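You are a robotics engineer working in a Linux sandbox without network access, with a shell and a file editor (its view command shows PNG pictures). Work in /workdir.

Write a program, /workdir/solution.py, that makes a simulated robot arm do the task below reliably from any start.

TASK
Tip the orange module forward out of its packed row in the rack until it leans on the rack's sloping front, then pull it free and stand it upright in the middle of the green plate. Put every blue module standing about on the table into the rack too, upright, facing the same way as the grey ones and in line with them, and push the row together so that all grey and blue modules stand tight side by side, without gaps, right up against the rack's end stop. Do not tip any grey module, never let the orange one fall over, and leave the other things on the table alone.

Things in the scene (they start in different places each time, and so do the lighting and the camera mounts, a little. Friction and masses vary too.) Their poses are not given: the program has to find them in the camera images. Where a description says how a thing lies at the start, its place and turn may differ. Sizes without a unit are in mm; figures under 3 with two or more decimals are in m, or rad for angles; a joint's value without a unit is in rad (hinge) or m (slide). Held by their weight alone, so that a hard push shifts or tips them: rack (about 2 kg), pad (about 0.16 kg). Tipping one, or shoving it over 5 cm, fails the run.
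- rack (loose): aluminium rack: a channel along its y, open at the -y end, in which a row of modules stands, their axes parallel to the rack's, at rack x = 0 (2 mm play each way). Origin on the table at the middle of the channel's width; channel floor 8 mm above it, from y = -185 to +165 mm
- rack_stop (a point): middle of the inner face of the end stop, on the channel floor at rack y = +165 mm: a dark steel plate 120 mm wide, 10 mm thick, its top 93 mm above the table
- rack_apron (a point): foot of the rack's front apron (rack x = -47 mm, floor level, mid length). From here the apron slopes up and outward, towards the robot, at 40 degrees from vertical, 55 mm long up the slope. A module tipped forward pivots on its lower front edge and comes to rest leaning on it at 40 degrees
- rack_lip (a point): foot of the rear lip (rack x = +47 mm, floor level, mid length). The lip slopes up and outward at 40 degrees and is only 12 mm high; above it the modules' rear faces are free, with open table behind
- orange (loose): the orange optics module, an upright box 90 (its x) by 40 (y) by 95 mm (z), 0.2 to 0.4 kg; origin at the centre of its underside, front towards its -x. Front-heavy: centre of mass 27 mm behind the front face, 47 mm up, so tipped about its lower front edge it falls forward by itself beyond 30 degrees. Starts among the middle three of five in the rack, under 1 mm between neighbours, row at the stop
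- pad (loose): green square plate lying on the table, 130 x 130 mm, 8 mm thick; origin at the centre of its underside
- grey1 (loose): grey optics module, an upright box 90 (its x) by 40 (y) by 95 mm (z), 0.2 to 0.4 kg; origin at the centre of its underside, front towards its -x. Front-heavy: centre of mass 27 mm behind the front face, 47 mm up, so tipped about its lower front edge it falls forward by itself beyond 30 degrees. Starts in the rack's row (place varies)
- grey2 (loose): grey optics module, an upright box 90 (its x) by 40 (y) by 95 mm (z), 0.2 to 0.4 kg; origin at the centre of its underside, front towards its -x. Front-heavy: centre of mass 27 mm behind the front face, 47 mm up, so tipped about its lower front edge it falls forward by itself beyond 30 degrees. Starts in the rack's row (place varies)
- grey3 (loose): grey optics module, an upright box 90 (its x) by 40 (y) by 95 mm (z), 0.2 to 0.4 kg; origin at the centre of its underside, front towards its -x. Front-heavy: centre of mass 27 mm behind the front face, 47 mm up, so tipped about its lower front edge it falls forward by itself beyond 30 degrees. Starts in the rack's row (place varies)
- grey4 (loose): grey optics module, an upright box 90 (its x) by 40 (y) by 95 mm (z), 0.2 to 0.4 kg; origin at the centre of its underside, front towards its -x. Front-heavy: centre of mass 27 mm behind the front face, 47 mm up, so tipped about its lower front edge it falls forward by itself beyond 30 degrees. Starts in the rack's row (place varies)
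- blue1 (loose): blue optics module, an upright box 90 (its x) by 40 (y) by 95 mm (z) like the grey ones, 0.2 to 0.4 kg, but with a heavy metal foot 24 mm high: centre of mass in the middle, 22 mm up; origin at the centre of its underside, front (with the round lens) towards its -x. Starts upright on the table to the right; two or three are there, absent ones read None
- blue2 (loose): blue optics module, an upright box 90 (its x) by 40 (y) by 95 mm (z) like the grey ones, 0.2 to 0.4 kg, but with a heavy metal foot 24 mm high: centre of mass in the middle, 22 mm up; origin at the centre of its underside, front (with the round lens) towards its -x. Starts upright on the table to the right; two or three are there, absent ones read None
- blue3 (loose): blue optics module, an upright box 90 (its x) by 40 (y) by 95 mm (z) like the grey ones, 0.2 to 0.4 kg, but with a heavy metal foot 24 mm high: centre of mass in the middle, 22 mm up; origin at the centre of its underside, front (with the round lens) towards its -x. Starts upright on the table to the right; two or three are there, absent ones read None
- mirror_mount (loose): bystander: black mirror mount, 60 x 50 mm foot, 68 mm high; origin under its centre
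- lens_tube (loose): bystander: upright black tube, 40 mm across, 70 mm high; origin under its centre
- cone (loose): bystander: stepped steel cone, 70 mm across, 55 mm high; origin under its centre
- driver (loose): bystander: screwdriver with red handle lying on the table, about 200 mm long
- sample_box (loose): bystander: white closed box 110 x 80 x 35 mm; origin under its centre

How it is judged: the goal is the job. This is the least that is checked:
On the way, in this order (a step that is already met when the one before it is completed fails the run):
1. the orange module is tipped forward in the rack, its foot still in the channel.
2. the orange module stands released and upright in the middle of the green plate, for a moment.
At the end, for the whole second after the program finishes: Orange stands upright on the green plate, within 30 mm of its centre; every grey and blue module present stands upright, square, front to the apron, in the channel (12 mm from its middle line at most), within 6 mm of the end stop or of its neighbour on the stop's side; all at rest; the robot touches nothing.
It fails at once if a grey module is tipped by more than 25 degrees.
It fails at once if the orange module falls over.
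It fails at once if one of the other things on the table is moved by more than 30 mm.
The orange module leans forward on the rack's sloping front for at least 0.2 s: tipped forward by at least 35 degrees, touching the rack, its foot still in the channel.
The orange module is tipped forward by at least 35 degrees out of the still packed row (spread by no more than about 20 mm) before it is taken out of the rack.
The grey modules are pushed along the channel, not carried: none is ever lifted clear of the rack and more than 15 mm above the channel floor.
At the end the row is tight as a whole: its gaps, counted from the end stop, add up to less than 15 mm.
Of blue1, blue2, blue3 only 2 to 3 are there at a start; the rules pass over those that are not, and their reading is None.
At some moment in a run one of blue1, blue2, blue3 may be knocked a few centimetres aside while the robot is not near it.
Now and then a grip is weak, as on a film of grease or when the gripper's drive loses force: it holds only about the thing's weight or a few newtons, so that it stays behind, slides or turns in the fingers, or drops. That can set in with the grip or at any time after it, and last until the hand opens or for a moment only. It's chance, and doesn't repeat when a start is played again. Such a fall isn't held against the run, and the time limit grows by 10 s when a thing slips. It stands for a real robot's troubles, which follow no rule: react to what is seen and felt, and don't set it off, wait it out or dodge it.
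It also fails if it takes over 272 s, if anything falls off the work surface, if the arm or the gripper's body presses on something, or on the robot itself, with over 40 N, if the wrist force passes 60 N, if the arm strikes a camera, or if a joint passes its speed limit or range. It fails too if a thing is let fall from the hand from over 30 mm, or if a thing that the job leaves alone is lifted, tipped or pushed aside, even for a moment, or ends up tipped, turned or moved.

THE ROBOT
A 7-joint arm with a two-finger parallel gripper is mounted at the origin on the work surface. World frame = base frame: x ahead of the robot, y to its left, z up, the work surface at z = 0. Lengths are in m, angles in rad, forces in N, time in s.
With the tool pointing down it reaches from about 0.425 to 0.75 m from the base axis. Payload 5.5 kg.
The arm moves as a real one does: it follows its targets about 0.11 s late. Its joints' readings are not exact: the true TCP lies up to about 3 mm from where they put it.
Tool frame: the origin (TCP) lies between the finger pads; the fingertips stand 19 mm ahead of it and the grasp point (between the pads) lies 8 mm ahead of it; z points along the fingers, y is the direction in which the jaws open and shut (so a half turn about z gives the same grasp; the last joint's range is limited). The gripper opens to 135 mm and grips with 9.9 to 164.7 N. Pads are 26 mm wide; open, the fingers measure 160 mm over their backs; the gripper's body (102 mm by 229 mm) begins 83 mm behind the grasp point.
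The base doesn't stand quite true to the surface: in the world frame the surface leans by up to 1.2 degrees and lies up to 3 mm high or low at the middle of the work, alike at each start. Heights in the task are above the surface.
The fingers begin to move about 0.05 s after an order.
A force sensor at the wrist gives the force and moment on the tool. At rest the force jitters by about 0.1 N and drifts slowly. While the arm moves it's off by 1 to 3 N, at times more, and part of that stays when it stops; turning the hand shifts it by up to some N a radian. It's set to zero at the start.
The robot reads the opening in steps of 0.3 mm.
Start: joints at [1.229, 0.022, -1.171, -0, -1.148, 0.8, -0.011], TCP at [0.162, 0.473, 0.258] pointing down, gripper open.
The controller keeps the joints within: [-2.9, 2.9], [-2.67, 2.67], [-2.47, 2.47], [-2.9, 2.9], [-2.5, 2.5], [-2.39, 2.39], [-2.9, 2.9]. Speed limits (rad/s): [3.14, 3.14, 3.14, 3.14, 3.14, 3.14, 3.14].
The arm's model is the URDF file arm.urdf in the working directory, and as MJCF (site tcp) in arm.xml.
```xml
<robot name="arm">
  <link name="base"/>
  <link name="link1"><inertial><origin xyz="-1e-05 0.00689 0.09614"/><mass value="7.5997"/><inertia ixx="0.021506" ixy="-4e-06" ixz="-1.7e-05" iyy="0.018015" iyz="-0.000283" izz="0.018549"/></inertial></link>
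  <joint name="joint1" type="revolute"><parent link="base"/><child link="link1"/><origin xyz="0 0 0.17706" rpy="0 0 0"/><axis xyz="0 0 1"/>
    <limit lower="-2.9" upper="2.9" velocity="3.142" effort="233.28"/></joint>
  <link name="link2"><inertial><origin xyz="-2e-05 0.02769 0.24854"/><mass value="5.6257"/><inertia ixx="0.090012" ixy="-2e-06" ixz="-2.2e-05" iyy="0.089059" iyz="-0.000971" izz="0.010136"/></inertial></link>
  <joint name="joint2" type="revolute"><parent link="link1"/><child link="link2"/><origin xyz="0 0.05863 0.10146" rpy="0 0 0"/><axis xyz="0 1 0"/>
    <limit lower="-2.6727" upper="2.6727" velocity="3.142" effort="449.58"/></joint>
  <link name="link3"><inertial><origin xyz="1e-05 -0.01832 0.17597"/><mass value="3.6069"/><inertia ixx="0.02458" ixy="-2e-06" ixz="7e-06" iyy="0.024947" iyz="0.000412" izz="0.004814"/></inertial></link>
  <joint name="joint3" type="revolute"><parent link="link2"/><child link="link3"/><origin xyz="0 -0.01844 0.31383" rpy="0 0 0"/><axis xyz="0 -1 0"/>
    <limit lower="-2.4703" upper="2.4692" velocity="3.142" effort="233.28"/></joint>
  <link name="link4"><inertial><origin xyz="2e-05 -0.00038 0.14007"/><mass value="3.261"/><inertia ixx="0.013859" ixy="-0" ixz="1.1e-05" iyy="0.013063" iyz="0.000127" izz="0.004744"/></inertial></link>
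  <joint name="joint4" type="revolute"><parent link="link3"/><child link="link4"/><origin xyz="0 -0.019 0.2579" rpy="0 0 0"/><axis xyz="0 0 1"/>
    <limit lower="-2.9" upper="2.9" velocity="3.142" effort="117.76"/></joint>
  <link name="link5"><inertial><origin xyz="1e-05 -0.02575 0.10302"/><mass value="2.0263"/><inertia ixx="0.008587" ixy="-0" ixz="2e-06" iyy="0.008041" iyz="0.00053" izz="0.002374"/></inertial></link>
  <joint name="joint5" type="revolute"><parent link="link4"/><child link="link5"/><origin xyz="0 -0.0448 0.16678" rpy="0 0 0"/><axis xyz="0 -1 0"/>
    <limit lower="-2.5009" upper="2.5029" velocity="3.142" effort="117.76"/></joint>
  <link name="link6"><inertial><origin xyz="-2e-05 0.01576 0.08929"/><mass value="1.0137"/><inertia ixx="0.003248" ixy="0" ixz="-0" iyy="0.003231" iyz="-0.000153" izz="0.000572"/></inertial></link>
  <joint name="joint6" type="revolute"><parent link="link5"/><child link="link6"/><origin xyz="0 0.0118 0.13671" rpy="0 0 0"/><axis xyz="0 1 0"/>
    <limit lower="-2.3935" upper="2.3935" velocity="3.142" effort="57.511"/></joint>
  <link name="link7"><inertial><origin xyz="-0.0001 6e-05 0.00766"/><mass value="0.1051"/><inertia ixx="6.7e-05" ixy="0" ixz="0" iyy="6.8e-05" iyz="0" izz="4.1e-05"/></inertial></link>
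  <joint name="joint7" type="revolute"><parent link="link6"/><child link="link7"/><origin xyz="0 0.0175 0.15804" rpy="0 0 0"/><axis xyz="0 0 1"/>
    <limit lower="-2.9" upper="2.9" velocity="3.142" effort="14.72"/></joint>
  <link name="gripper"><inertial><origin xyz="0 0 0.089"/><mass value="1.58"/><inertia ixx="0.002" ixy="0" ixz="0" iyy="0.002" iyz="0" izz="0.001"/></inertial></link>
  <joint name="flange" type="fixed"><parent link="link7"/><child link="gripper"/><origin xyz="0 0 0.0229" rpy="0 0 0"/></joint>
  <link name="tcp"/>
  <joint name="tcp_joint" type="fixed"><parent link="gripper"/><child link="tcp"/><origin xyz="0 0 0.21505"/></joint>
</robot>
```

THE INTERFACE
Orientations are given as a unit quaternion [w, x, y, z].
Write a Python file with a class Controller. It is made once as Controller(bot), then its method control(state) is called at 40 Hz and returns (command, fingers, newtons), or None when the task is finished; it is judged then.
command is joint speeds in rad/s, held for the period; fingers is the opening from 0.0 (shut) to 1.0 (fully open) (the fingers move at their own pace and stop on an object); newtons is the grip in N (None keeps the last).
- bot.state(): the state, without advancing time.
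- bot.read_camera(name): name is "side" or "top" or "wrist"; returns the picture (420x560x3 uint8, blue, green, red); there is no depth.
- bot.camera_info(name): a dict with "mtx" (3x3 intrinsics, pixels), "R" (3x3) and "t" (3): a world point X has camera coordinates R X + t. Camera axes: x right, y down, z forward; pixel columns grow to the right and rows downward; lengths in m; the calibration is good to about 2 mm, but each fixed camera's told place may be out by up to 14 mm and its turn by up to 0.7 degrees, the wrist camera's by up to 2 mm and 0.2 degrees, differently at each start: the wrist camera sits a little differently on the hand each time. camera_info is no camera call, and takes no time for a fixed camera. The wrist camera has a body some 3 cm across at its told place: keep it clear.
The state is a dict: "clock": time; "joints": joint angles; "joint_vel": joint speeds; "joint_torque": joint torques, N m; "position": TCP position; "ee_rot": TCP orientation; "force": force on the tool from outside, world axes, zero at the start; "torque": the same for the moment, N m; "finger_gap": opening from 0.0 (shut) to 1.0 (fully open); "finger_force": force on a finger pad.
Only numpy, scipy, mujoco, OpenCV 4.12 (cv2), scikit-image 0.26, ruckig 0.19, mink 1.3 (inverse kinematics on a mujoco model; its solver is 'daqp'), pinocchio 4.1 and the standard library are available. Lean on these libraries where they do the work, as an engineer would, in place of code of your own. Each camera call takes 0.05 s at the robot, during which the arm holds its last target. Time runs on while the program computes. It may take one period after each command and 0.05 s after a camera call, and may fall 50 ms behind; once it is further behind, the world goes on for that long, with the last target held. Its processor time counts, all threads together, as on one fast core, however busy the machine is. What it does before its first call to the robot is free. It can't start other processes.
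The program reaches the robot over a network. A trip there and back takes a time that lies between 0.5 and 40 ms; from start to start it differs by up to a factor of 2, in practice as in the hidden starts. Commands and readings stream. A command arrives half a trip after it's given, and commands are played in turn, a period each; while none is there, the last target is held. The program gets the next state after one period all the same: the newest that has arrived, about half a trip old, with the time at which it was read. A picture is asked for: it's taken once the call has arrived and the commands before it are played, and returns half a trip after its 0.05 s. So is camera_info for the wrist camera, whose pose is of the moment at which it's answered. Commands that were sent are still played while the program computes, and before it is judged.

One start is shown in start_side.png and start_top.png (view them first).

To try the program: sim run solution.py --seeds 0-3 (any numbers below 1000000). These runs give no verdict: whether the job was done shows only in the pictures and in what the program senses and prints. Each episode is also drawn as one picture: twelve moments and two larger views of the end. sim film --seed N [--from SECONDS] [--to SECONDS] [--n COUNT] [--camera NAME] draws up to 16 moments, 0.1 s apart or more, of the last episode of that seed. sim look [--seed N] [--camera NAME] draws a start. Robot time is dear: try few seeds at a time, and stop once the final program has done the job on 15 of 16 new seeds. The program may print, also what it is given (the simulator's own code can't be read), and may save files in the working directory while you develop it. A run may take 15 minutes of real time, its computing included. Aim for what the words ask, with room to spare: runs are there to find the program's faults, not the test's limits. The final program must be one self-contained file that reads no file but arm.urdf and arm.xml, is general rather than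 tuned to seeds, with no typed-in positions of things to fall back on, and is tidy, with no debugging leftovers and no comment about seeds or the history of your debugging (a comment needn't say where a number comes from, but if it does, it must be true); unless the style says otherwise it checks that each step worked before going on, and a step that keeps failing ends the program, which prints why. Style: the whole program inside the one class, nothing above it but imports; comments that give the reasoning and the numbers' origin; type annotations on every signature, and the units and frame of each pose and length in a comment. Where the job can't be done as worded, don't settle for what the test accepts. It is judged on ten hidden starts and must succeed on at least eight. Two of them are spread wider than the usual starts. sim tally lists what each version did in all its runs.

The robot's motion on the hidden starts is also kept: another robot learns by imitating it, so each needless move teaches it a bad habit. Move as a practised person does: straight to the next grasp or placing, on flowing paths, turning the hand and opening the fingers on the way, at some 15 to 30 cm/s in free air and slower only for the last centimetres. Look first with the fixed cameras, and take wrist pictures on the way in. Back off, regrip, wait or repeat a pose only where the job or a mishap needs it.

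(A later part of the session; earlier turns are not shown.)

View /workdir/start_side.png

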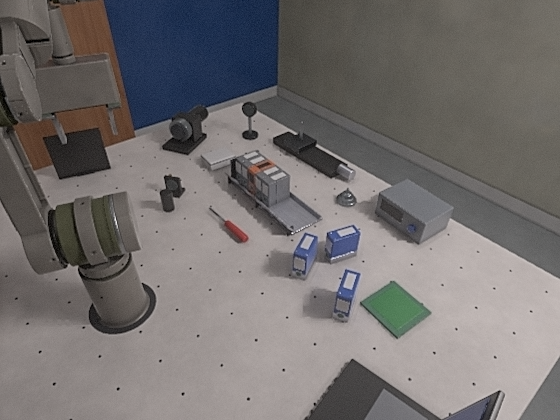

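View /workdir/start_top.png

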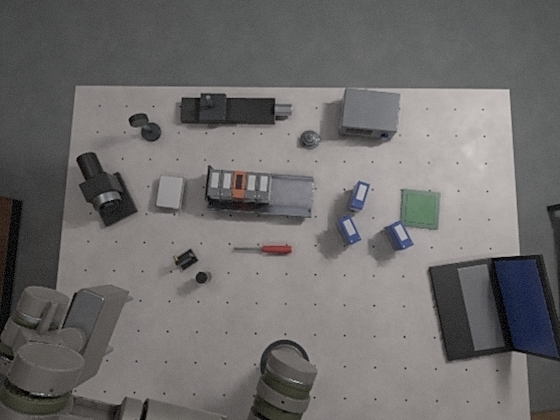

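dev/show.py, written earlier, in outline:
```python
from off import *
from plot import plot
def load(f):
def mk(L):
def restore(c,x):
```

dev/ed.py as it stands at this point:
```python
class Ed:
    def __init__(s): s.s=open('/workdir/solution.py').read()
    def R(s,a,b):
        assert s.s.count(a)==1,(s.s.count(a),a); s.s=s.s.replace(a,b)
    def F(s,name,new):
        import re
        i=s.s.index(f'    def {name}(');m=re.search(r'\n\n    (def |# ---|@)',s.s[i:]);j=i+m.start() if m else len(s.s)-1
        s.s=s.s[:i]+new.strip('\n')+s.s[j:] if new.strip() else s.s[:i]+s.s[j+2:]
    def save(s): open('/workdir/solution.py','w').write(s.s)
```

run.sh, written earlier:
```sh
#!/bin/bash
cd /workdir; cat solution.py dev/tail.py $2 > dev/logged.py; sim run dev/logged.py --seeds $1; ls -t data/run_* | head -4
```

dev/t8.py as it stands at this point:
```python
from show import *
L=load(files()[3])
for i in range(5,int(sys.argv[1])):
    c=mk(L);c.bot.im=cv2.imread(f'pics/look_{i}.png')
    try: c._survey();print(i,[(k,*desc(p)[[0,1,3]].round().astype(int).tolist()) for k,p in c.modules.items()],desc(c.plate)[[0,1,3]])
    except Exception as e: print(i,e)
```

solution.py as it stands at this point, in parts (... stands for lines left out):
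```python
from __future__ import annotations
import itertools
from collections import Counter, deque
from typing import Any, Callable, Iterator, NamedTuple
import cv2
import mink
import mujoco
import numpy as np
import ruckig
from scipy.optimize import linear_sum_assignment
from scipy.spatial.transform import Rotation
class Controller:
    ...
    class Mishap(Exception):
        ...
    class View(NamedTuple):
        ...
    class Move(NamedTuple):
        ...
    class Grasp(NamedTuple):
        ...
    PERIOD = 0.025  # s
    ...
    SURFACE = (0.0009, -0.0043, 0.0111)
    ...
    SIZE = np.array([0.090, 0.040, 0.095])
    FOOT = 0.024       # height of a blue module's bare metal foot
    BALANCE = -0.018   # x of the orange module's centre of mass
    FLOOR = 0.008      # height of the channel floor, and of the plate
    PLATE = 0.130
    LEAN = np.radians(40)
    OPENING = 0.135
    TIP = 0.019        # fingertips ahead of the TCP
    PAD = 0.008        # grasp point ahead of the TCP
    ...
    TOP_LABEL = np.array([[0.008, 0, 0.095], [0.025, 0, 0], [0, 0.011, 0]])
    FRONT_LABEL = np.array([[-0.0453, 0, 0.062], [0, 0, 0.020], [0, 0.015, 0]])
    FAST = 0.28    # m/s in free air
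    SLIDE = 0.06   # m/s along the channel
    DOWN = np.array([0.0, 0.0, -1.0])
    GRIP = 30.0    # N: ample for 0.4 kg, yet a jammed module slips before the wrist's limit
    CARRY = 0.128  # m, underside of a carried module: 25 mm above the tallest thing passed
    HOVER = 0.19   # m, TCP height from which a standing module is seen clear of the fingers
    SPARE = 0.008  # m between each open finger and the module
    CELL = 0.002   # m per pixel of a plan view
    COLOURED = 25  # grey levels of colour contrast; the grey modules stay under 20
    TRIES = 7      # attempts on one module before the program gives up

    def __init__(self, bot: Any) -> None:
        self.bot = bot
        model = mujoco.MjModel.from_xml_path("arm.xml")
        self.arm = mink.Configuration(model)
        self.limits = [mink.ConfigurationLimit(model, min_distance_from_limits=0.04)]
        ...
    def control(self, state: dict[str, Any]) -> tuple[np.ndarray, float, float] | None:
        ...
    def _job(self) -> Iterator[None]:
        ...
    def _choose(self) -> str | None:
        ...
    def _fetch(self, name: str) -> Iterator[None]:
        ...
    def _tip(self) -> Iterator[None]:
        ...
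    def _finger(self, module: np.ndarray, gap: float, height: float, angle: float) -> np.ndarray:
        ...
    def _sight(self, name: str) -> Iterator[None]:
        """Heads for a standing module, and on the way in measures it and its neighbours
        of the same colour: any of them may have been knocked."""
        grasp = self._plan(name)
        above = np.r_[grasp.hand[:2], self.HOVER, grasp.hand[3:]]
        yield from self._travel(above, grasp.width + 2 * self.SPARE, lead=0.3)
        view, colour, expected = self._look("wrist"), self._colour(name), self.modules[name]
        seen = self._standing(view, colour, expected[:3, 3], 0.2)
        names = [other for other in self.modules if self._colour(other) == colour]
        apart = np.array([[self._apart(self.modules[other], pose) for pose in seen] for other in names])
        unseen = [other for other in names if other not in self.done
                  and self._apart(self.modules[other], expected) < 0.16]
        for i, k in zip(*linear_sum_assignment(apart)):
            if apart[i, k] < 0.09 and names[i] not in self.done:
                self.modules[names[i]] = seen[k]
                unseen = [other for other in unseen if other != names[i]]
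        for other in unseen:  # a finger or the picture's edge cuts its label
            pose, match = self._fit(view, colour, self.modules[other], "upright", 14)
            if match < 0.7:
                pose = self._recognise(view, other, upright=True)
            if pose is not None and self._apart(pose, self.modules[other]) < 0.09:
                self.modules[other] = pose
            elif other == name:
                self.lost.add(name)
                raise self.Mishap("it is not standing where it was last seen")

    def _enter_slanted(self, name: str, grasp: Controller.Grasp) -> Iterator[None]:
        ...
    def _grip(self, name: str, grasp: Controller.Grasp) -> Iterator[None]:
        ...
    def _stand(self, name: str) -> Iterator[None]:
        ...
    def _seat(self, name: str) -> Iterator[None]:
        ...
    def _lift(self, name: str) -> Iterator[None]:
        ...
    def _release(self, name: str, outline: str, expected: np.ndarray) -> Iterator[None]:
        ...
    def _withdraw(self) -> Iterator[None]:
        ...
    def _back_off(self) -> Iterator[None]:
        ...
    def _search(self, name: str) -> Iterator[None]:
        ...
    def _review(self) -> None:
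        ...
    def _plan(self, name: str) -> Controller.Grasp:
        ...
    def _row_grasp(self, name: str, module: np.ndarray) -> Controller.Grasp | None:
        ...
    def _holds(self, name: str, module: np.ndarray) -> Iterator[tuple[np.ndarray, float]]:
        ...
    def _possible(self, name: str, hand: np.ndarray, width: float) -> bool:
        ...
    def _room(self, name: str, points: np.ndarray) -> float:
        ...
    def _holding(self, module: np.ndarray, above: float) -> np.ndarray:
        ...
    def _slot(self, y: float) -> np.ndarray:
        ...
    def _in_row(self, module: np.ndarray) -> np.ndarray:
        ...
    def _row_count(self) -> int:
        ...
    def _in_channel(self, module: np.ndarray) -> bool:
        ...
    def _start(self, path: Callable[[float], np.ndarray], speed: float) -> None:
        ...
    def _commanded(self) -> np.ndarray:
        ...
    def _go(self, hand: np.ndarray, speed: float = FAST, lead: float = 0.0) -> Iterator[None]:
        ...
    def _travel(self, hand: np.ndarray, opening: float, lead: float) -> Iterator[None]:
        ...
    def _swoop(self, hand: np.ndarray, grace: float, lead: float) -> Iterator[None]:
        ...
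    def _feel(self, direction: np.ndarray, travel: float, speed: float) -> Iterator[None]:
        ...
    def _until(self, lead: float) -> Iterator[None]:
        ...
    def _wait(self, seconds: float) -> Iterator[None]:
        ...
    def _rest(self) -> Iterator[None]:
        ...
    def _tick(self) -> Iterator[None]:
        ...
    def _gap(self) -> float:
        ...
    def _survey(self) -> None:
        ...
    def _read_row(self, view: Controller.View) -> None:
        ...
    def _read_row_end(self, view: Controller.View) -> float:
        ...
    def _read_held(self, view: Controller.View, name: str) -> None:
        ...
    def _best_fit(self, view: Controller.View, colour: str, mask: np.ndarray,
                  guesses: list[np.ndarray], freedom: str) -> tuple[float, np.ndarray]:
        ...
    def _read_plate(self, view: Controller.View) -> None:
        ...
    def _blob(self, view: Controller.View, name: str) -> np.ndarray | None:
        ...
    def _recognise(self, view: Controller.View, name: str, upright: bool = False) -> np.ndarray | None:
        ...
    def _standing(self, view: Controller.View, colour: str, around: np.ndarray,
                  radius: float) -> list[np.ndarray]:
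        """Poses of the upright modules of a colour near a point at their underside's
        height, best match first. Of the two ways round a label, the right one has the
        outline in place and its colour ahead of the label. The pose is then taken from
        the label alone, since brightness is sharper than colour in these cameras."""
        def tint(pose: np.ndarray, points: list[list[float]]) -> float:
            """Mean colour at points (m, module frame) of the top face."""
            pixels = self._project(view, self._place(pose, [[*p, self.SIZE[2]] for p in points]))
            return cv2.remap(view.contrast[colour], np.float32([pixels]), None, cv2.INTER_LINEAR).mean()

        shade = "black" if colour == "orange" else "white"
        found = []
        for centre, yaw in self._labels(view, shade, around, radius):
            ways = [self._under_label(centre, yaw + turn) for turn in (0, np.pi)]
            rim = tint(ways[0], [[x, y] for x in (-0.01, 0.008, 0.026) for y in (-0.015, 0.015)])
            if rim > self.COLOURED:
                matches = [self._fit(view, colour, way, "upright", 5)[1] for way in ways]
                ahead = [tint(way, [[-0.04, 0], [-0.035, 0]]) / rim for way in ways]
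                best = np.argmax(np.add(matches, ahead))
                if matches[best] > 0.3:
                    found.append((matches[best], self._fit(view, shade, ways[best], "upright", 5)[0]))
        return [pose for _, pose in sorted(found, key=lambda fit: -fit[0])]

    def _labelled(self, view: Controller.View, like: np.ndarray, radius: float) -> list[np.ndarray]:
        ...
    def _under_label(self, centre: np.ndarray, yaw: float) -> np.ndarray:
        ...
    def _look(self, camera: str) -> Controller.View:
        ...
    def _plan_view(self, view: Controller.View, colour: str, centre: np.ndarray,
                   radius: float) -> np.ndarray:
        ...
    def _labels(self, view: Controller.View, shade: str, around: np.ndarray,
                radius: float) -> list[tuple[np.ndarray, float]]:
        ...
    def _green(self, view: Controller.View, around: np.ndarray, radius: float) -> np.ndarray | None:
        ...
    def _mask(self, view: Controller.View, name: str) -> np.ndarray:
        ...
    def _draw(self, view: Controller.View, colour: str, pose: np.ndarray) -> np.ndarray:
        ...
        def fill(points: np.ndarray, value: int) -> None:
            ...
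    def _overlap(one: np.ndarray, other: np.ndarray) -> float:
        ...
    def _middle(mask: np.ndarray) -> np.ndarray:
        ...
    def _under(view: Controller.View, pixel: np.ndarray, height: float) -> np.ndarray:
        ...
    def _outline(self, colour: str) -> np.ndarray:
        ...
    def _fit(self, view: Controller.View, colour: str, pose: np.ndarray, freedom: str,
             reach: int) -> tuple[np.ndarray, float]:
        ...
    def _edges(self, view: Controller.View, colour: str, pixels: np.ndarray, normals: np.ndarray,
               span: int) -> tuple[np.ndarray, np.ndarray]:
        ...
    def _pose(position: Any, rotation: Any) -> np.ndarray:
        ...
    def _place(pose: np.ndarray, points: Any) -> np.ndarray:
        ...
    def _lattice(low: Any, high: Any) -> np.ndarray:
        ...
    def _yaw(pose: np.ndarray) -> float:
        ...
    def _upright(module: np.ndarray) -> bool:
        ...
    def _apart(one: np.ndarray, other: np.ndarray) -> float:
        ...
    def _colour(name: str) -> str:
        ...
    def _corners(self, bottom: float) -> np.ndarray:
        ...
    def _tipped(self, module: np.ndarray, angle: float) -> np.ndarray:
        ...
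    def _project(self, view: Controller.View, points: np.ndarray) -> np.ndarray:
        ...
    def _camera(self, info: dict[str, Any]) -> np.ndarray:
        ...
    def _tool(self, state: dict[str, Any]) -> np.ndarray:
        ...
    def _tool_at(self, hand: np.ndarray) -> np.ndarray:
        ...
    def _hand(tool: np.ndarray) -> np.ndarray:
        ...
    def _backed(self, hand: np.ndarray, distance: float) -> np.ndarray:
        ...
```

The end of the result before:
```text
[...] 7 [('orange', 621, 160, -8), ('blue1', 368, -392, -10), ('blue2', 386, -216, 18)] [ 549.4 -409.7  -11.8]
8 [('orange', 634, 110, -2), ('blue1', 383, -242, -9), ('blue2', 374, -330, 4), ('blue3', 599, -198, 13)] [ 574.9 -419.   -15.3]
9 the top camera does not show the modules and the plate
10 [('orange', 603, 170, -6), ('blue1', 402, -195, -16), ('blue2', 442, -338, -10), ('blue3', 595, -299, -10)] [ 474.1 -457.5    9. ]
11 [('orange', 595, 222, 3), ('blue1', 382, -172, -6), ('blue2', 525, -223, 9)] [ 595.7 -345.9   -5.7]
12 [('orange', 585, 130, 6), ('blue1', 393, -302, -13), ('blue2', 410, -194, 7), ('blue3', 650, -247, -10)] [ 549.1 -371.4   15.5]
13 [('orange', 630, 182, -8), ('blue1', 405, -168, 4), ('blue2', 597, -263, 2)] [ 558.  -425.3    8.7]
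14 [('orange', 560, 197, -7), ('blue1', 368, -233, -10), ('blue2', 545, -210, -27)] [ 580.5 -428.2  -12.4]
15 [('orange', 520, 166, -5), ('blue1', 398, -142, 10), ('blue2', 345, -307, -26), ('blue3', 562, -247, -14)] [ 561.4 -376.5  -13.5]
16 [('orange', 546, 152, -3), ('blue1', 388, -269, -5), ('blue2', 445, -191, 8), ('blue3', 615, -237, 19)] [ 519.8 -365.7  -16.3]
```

```bash
cd /workdir; sed -i 's/apart\[i, k\] < 0.09/apart[i, k] < 0.12/; s/self.modules\[other\]) < 0.09/self.modules[other]) < 0.12/' solution.py; (for s in $(seq 100 179); do sim look --seed $s --camera top; done) | tail -1; cat > dev/t9.py <<'E'
from show import *
L=load(files()[3]);bad=[]
for i in range(5,97):
    c=mk(L);c.bot.im=cv2.imread(f'pics/look_{i}.png');v=c._look('top');a=np.array([.5,0,0])
    o=c._standing(v,'orange',a+[0,0,.008],.75);b=c._standing(v,'blue',a,.75);g=c._green(v,a,.75)
    m=np.uint8(v.contrast['blue'][140:285,285:440]>25);area=m.sum()
    sz=np.round(cv2.minAreaRect(g)[1],3) if g is not None else None
    flag=len(o)!=1 or len(b)<2 or g is None or any(p[0,0]<0 for p in o+b) or area/len(b)>620 or abs(sz-.13).max()>.018
    if flag: print(i,len(o),len(b),area,sz,[desc(p)[[0,1,3]] for p in o+b]);bad.append(cv2.resize(c.bot.im[140:290,170:470],None,fx=2.4,fy=2.4,interpolation=cv2.INTER_CUBIC));cv2.putText(bad[-1],str(i),(5,20),0,.7,(0,255,255))
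while len(bad)%3 or not bad: bad.append(np.zeros((360,720,3),np.uint8))
cv2.imwrite('dev/a.png',np.vstack([np.hstack(bad[i:i+3]) for i in range(0,min(len(bad),12),3)]))
E
python dev/t9.py
```

View /workdir/dev/a.png

```text
picture: /workdir/pics/look_96.png
9 1 1 431 [0.121 0.121] [array([580.4, 108.9,  -2.7]), array([ 452.7, -264.5,   33.7])]
41 1 1 363 [0.126 0.13 ] [array([625.8, 200.4,   4.6]), array([ 539.7, -299.9,   -0.1])]
60 1 1 373 [0.12  0.119] [array([532.6, 175.2,   3.5]), array([ 430. , -283. ,   -3.8])]
70 1 1 455 [0.128 0.126] [array([542. , 113.1,   4.8]), array([ 381.5, -357.1,   -7.4])]
90 1 2 507 [0.111 0.113] [array([499.5, 177.2,  -0.7]), array([ 376.9, -326.5,   -4.1]), array([ 428. , -186.6,    0.7])]
```

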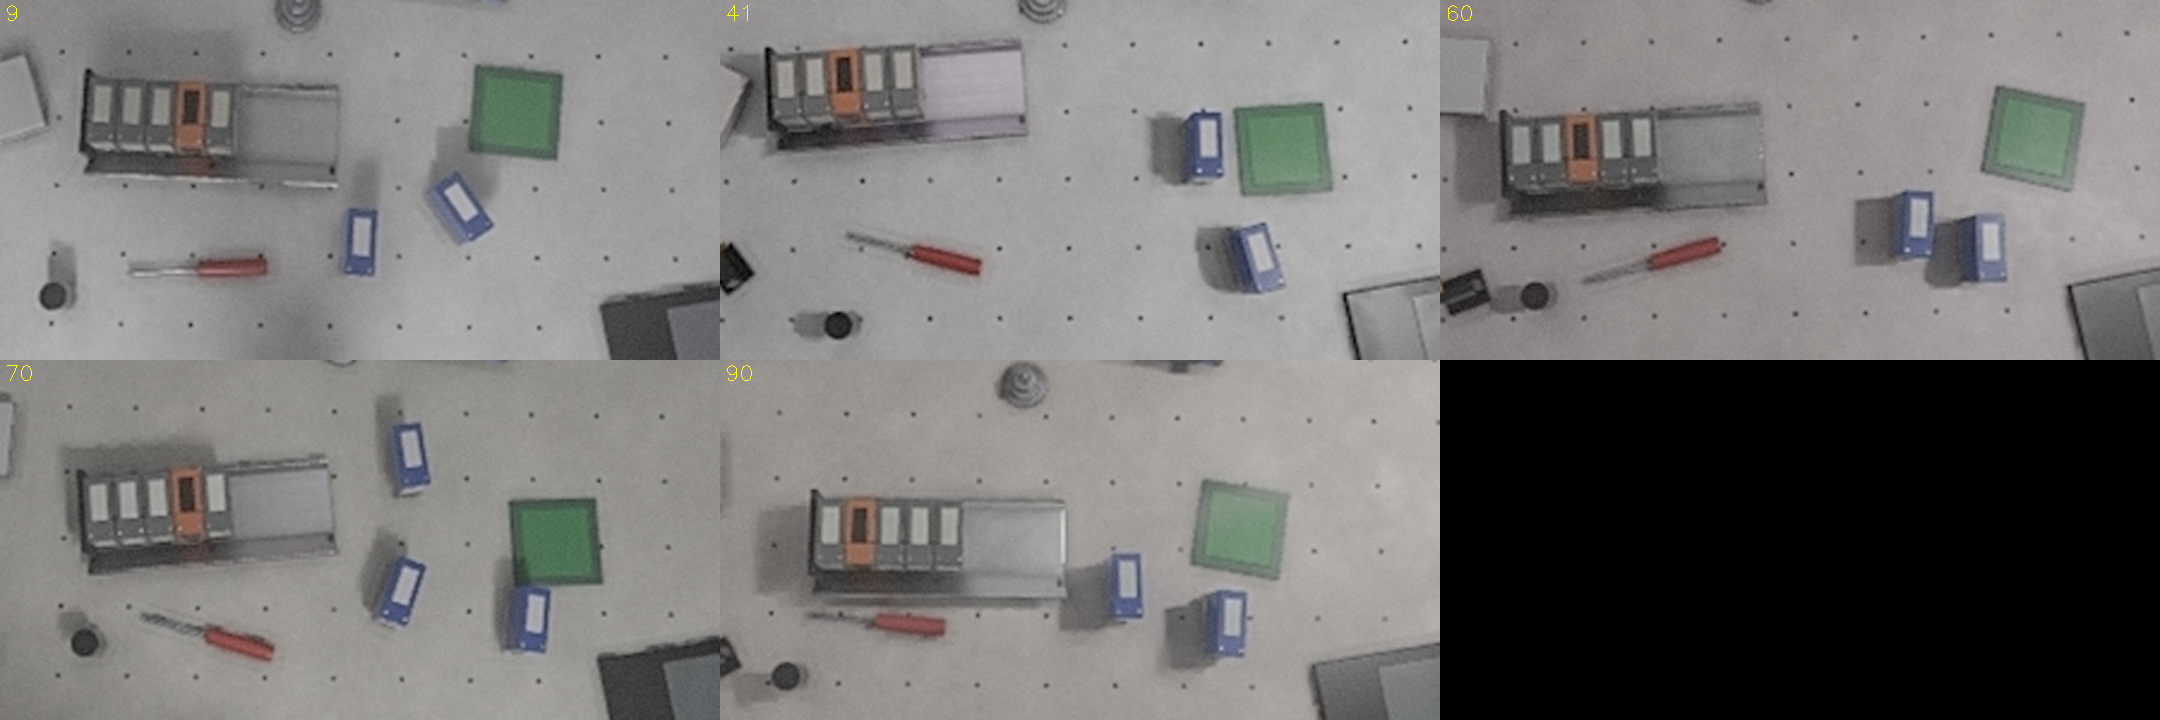

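```bash
cd /workdir; cat > dev/t10.py <<'E'
from show import *
L=load(files()[3]);B=[];G=[];cnt=[]
for i in range(5,97):
    c=mk(L);c.bot.im=cv2.imread(f'pics/look_{i}.png');v=c._look('top');a=np.array([.5,0,0])
    def tint(pose,points):
        px=c._project(v,c._place(pose,[[*p,.095] for p in points]));return cv2.remap(v.contrast['blue'],np.float32([px]),None,1).mean()
    n=0
    for ce,yaw in c._labels(v,'white',a,.75):
        w=[c._under_label(ce,yaw+t) for t in(0,np.pi)];rim=tint(w[0],[[x,y] for x in(-.01,.008,.026) for y in(-.015,.015)]);ah=max(tint(p,[[-.04,0],[-.035,0],[-.03,0]]) for p in w)
        isb=-.5<ce[1]<-.08 and .28<ce[0]<.72;(B if isb else G).append((rim,ah,i));n+=isb
    nb=[s for s in cv2.connectedComponentsWithStats(np.uint8(v.contrast['blue'][145:275,290:435]>16))[2][1:] if s[4]>110]
    if n!=len(nb): print(i,n,[s[4] for s in nb])
B=np.array(B);G=np.array(G);print(np.sort(B[:,0])[:12].round(),np.sort(B[:,1])[:12].round(),np.median(B,0));print(np.sort(G[:,0])[-8:].round(),np.sort(G[:,1])[-8:].round())
E
python dev/t10.py
```

```text
28 2 [np.int32(446), np.int32(112), np.int32(471)]
[20. 20. 21. 22. 23. 23. 25. 25. 25. 25. 25. 25.] [29. 36. 40. 40. 41. 41. 42. 42. 43. 44. 44. 44.] [31.4578 56.0388 53.    ]
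[4. 4. 4. 5. 5. 5. 7. 7.] [ 6.  6.  7.  7.  9.  9. 10. 10.]
```

```bash
cd /workdir; cat > dev/e7.py <<'E'
from ed import Ed
e=Ed();R=e.R;F=e.F
R('''        def tint(pose: np.ndarray, points: list[list[float]]) -> float:
            """Mean colour at points (m, module frame) of the top face."""
            pixels = self._project(view, self._place(pose, [[*p, self.SIZE[2]] for p in points]))
            return cv2.remap(view.contrast[colour], np.float32([pixels]), None, cv2.INTER_LINEAR).mean()

''','')
R('''            rim = tint(ways[0], [[x, y] for x in (-0.01, 0.008, 0.026) for y in (-0.015, 0.015)])
            if rim > self.COLOURED:
''','''            ahead = self._project(view, np.array([self._place(way, [-0.035, 0, 0.095]) for way in ways]))
            tints = cv2.remap(view.contrast[colour], np.float32([ahead]), None, cv2.INTER_LINEAR)[0]
            if tints.max() > 20:  # grey levels: a grey module has about 10, a pale blue one 30
''')
R('''                ahead = [tint(way, [[-0.04, 0], [-0.035, 0]]) / rim for way in ways]
                best = np.argmax(np.add(matches, ahead))''','''                best = np.argmax(matches + tints / tints.max())''')
R("    COLOURED = 25  # grey levels of colour contrast; the grey modules stay under 20\n","")
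e.save()
E
python dev/e7.py; sed -i 's/area\/len(b)>620/0/' dev/t9.py; python dev/t9.py
cat > dev/inj1.py <<'E'
    def _inject(s,r):
        if r is None: return r
        d=s.__dict__.setdefault('_d',{})
        if s.held is not None:
            k='orange' if s.held.name=='orange' else 'blue'
            p=s.state['position']
            if k not in d and p[2]>.17 and ((k=='orange' and p[1]<-.02) or (k=='blue' and p[1]>-.16 and len(s.done)==2)): d[k]=s.time; print('INJECT',k,p)
            if k in d and s.time-d[k]<.3: return r[0],s.held.width/.135+.03,r[2]
        return r
E
rm data/run_1799217*; dev/run.sh 6,7 dev/inj1.py
```

```text
90 1 2 507 [0.111 0.113] [array([499.5, 177.2,  -0.7]), array([ 376.9, -326.5,   -4.1]), array([ 428. , -186.6,    0.7])]
seed 6: ran (14.32 s, 0.62 s of it while the program computed)
  peaks (forces smoothed over 0.04 s; joint_speed as a share of its limit): {'wrist_N': 5.14, 'joint_speed': 0.54}
  printed:
    orange leans by 43 degrees
    INJECT orange [ 0.50582524 -0.02596138  0.20535438]
    9.2 s, orange: it slipped out of the fingers
    10.7 s, orange: there is no room to grasp it
    11.5 s, orange: there is no room to grasp it
    11.8 s, orange: there is no room to grasp it
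    12.1 s, orange: there is no room to grasp it
    12.3 s, orange: there is no room to grasp it
    12.6 s, orange: there is no room to grasp it
    Stopped: orange is not in place after 7 attempts.
seed 7: ran (51.06 s, 0.25 s of it while the program computed)
  peaks (forces smoothed over 0.04 s; joint_speed as a share of its limit): {'wrist_N': 7.46, 'joint_speed': 0.76}
  printed:
    orange leans by 43 degrees
    INJECT orange [ 0.47735654 -0.02655133  0.20719328]
    9.2 s, orange: it slipped out of the fingers
    orange leans by 91 degrees
    orange stands 4 mm off the plate's centre
    blue2 stands -2.3 mm short of its place, stop felt: True
    INJECT blue [ 0.43362343 -0.15664225  0.19342058]
    32.9 s, blue1: it slipped out of the fingers
    blue1 stands -1.1 mm short of its place, stop felt: True
    blue3 stands -0.5 mm short of its place, stop felt: True
    Done: the orange module is on the plate and the row is tight.
seed 6 drawn, picture: /workdir/pics/film_12_6.png
seed 7 drawn, picture: /workdir/pics/film_12_7.png
2 run
data/run_1799219315424461232.pkl
data/run_1799219315169605347.pkl
data/run_1799218235407951326.pkl
data/run_1799218235830465721.pkl
```

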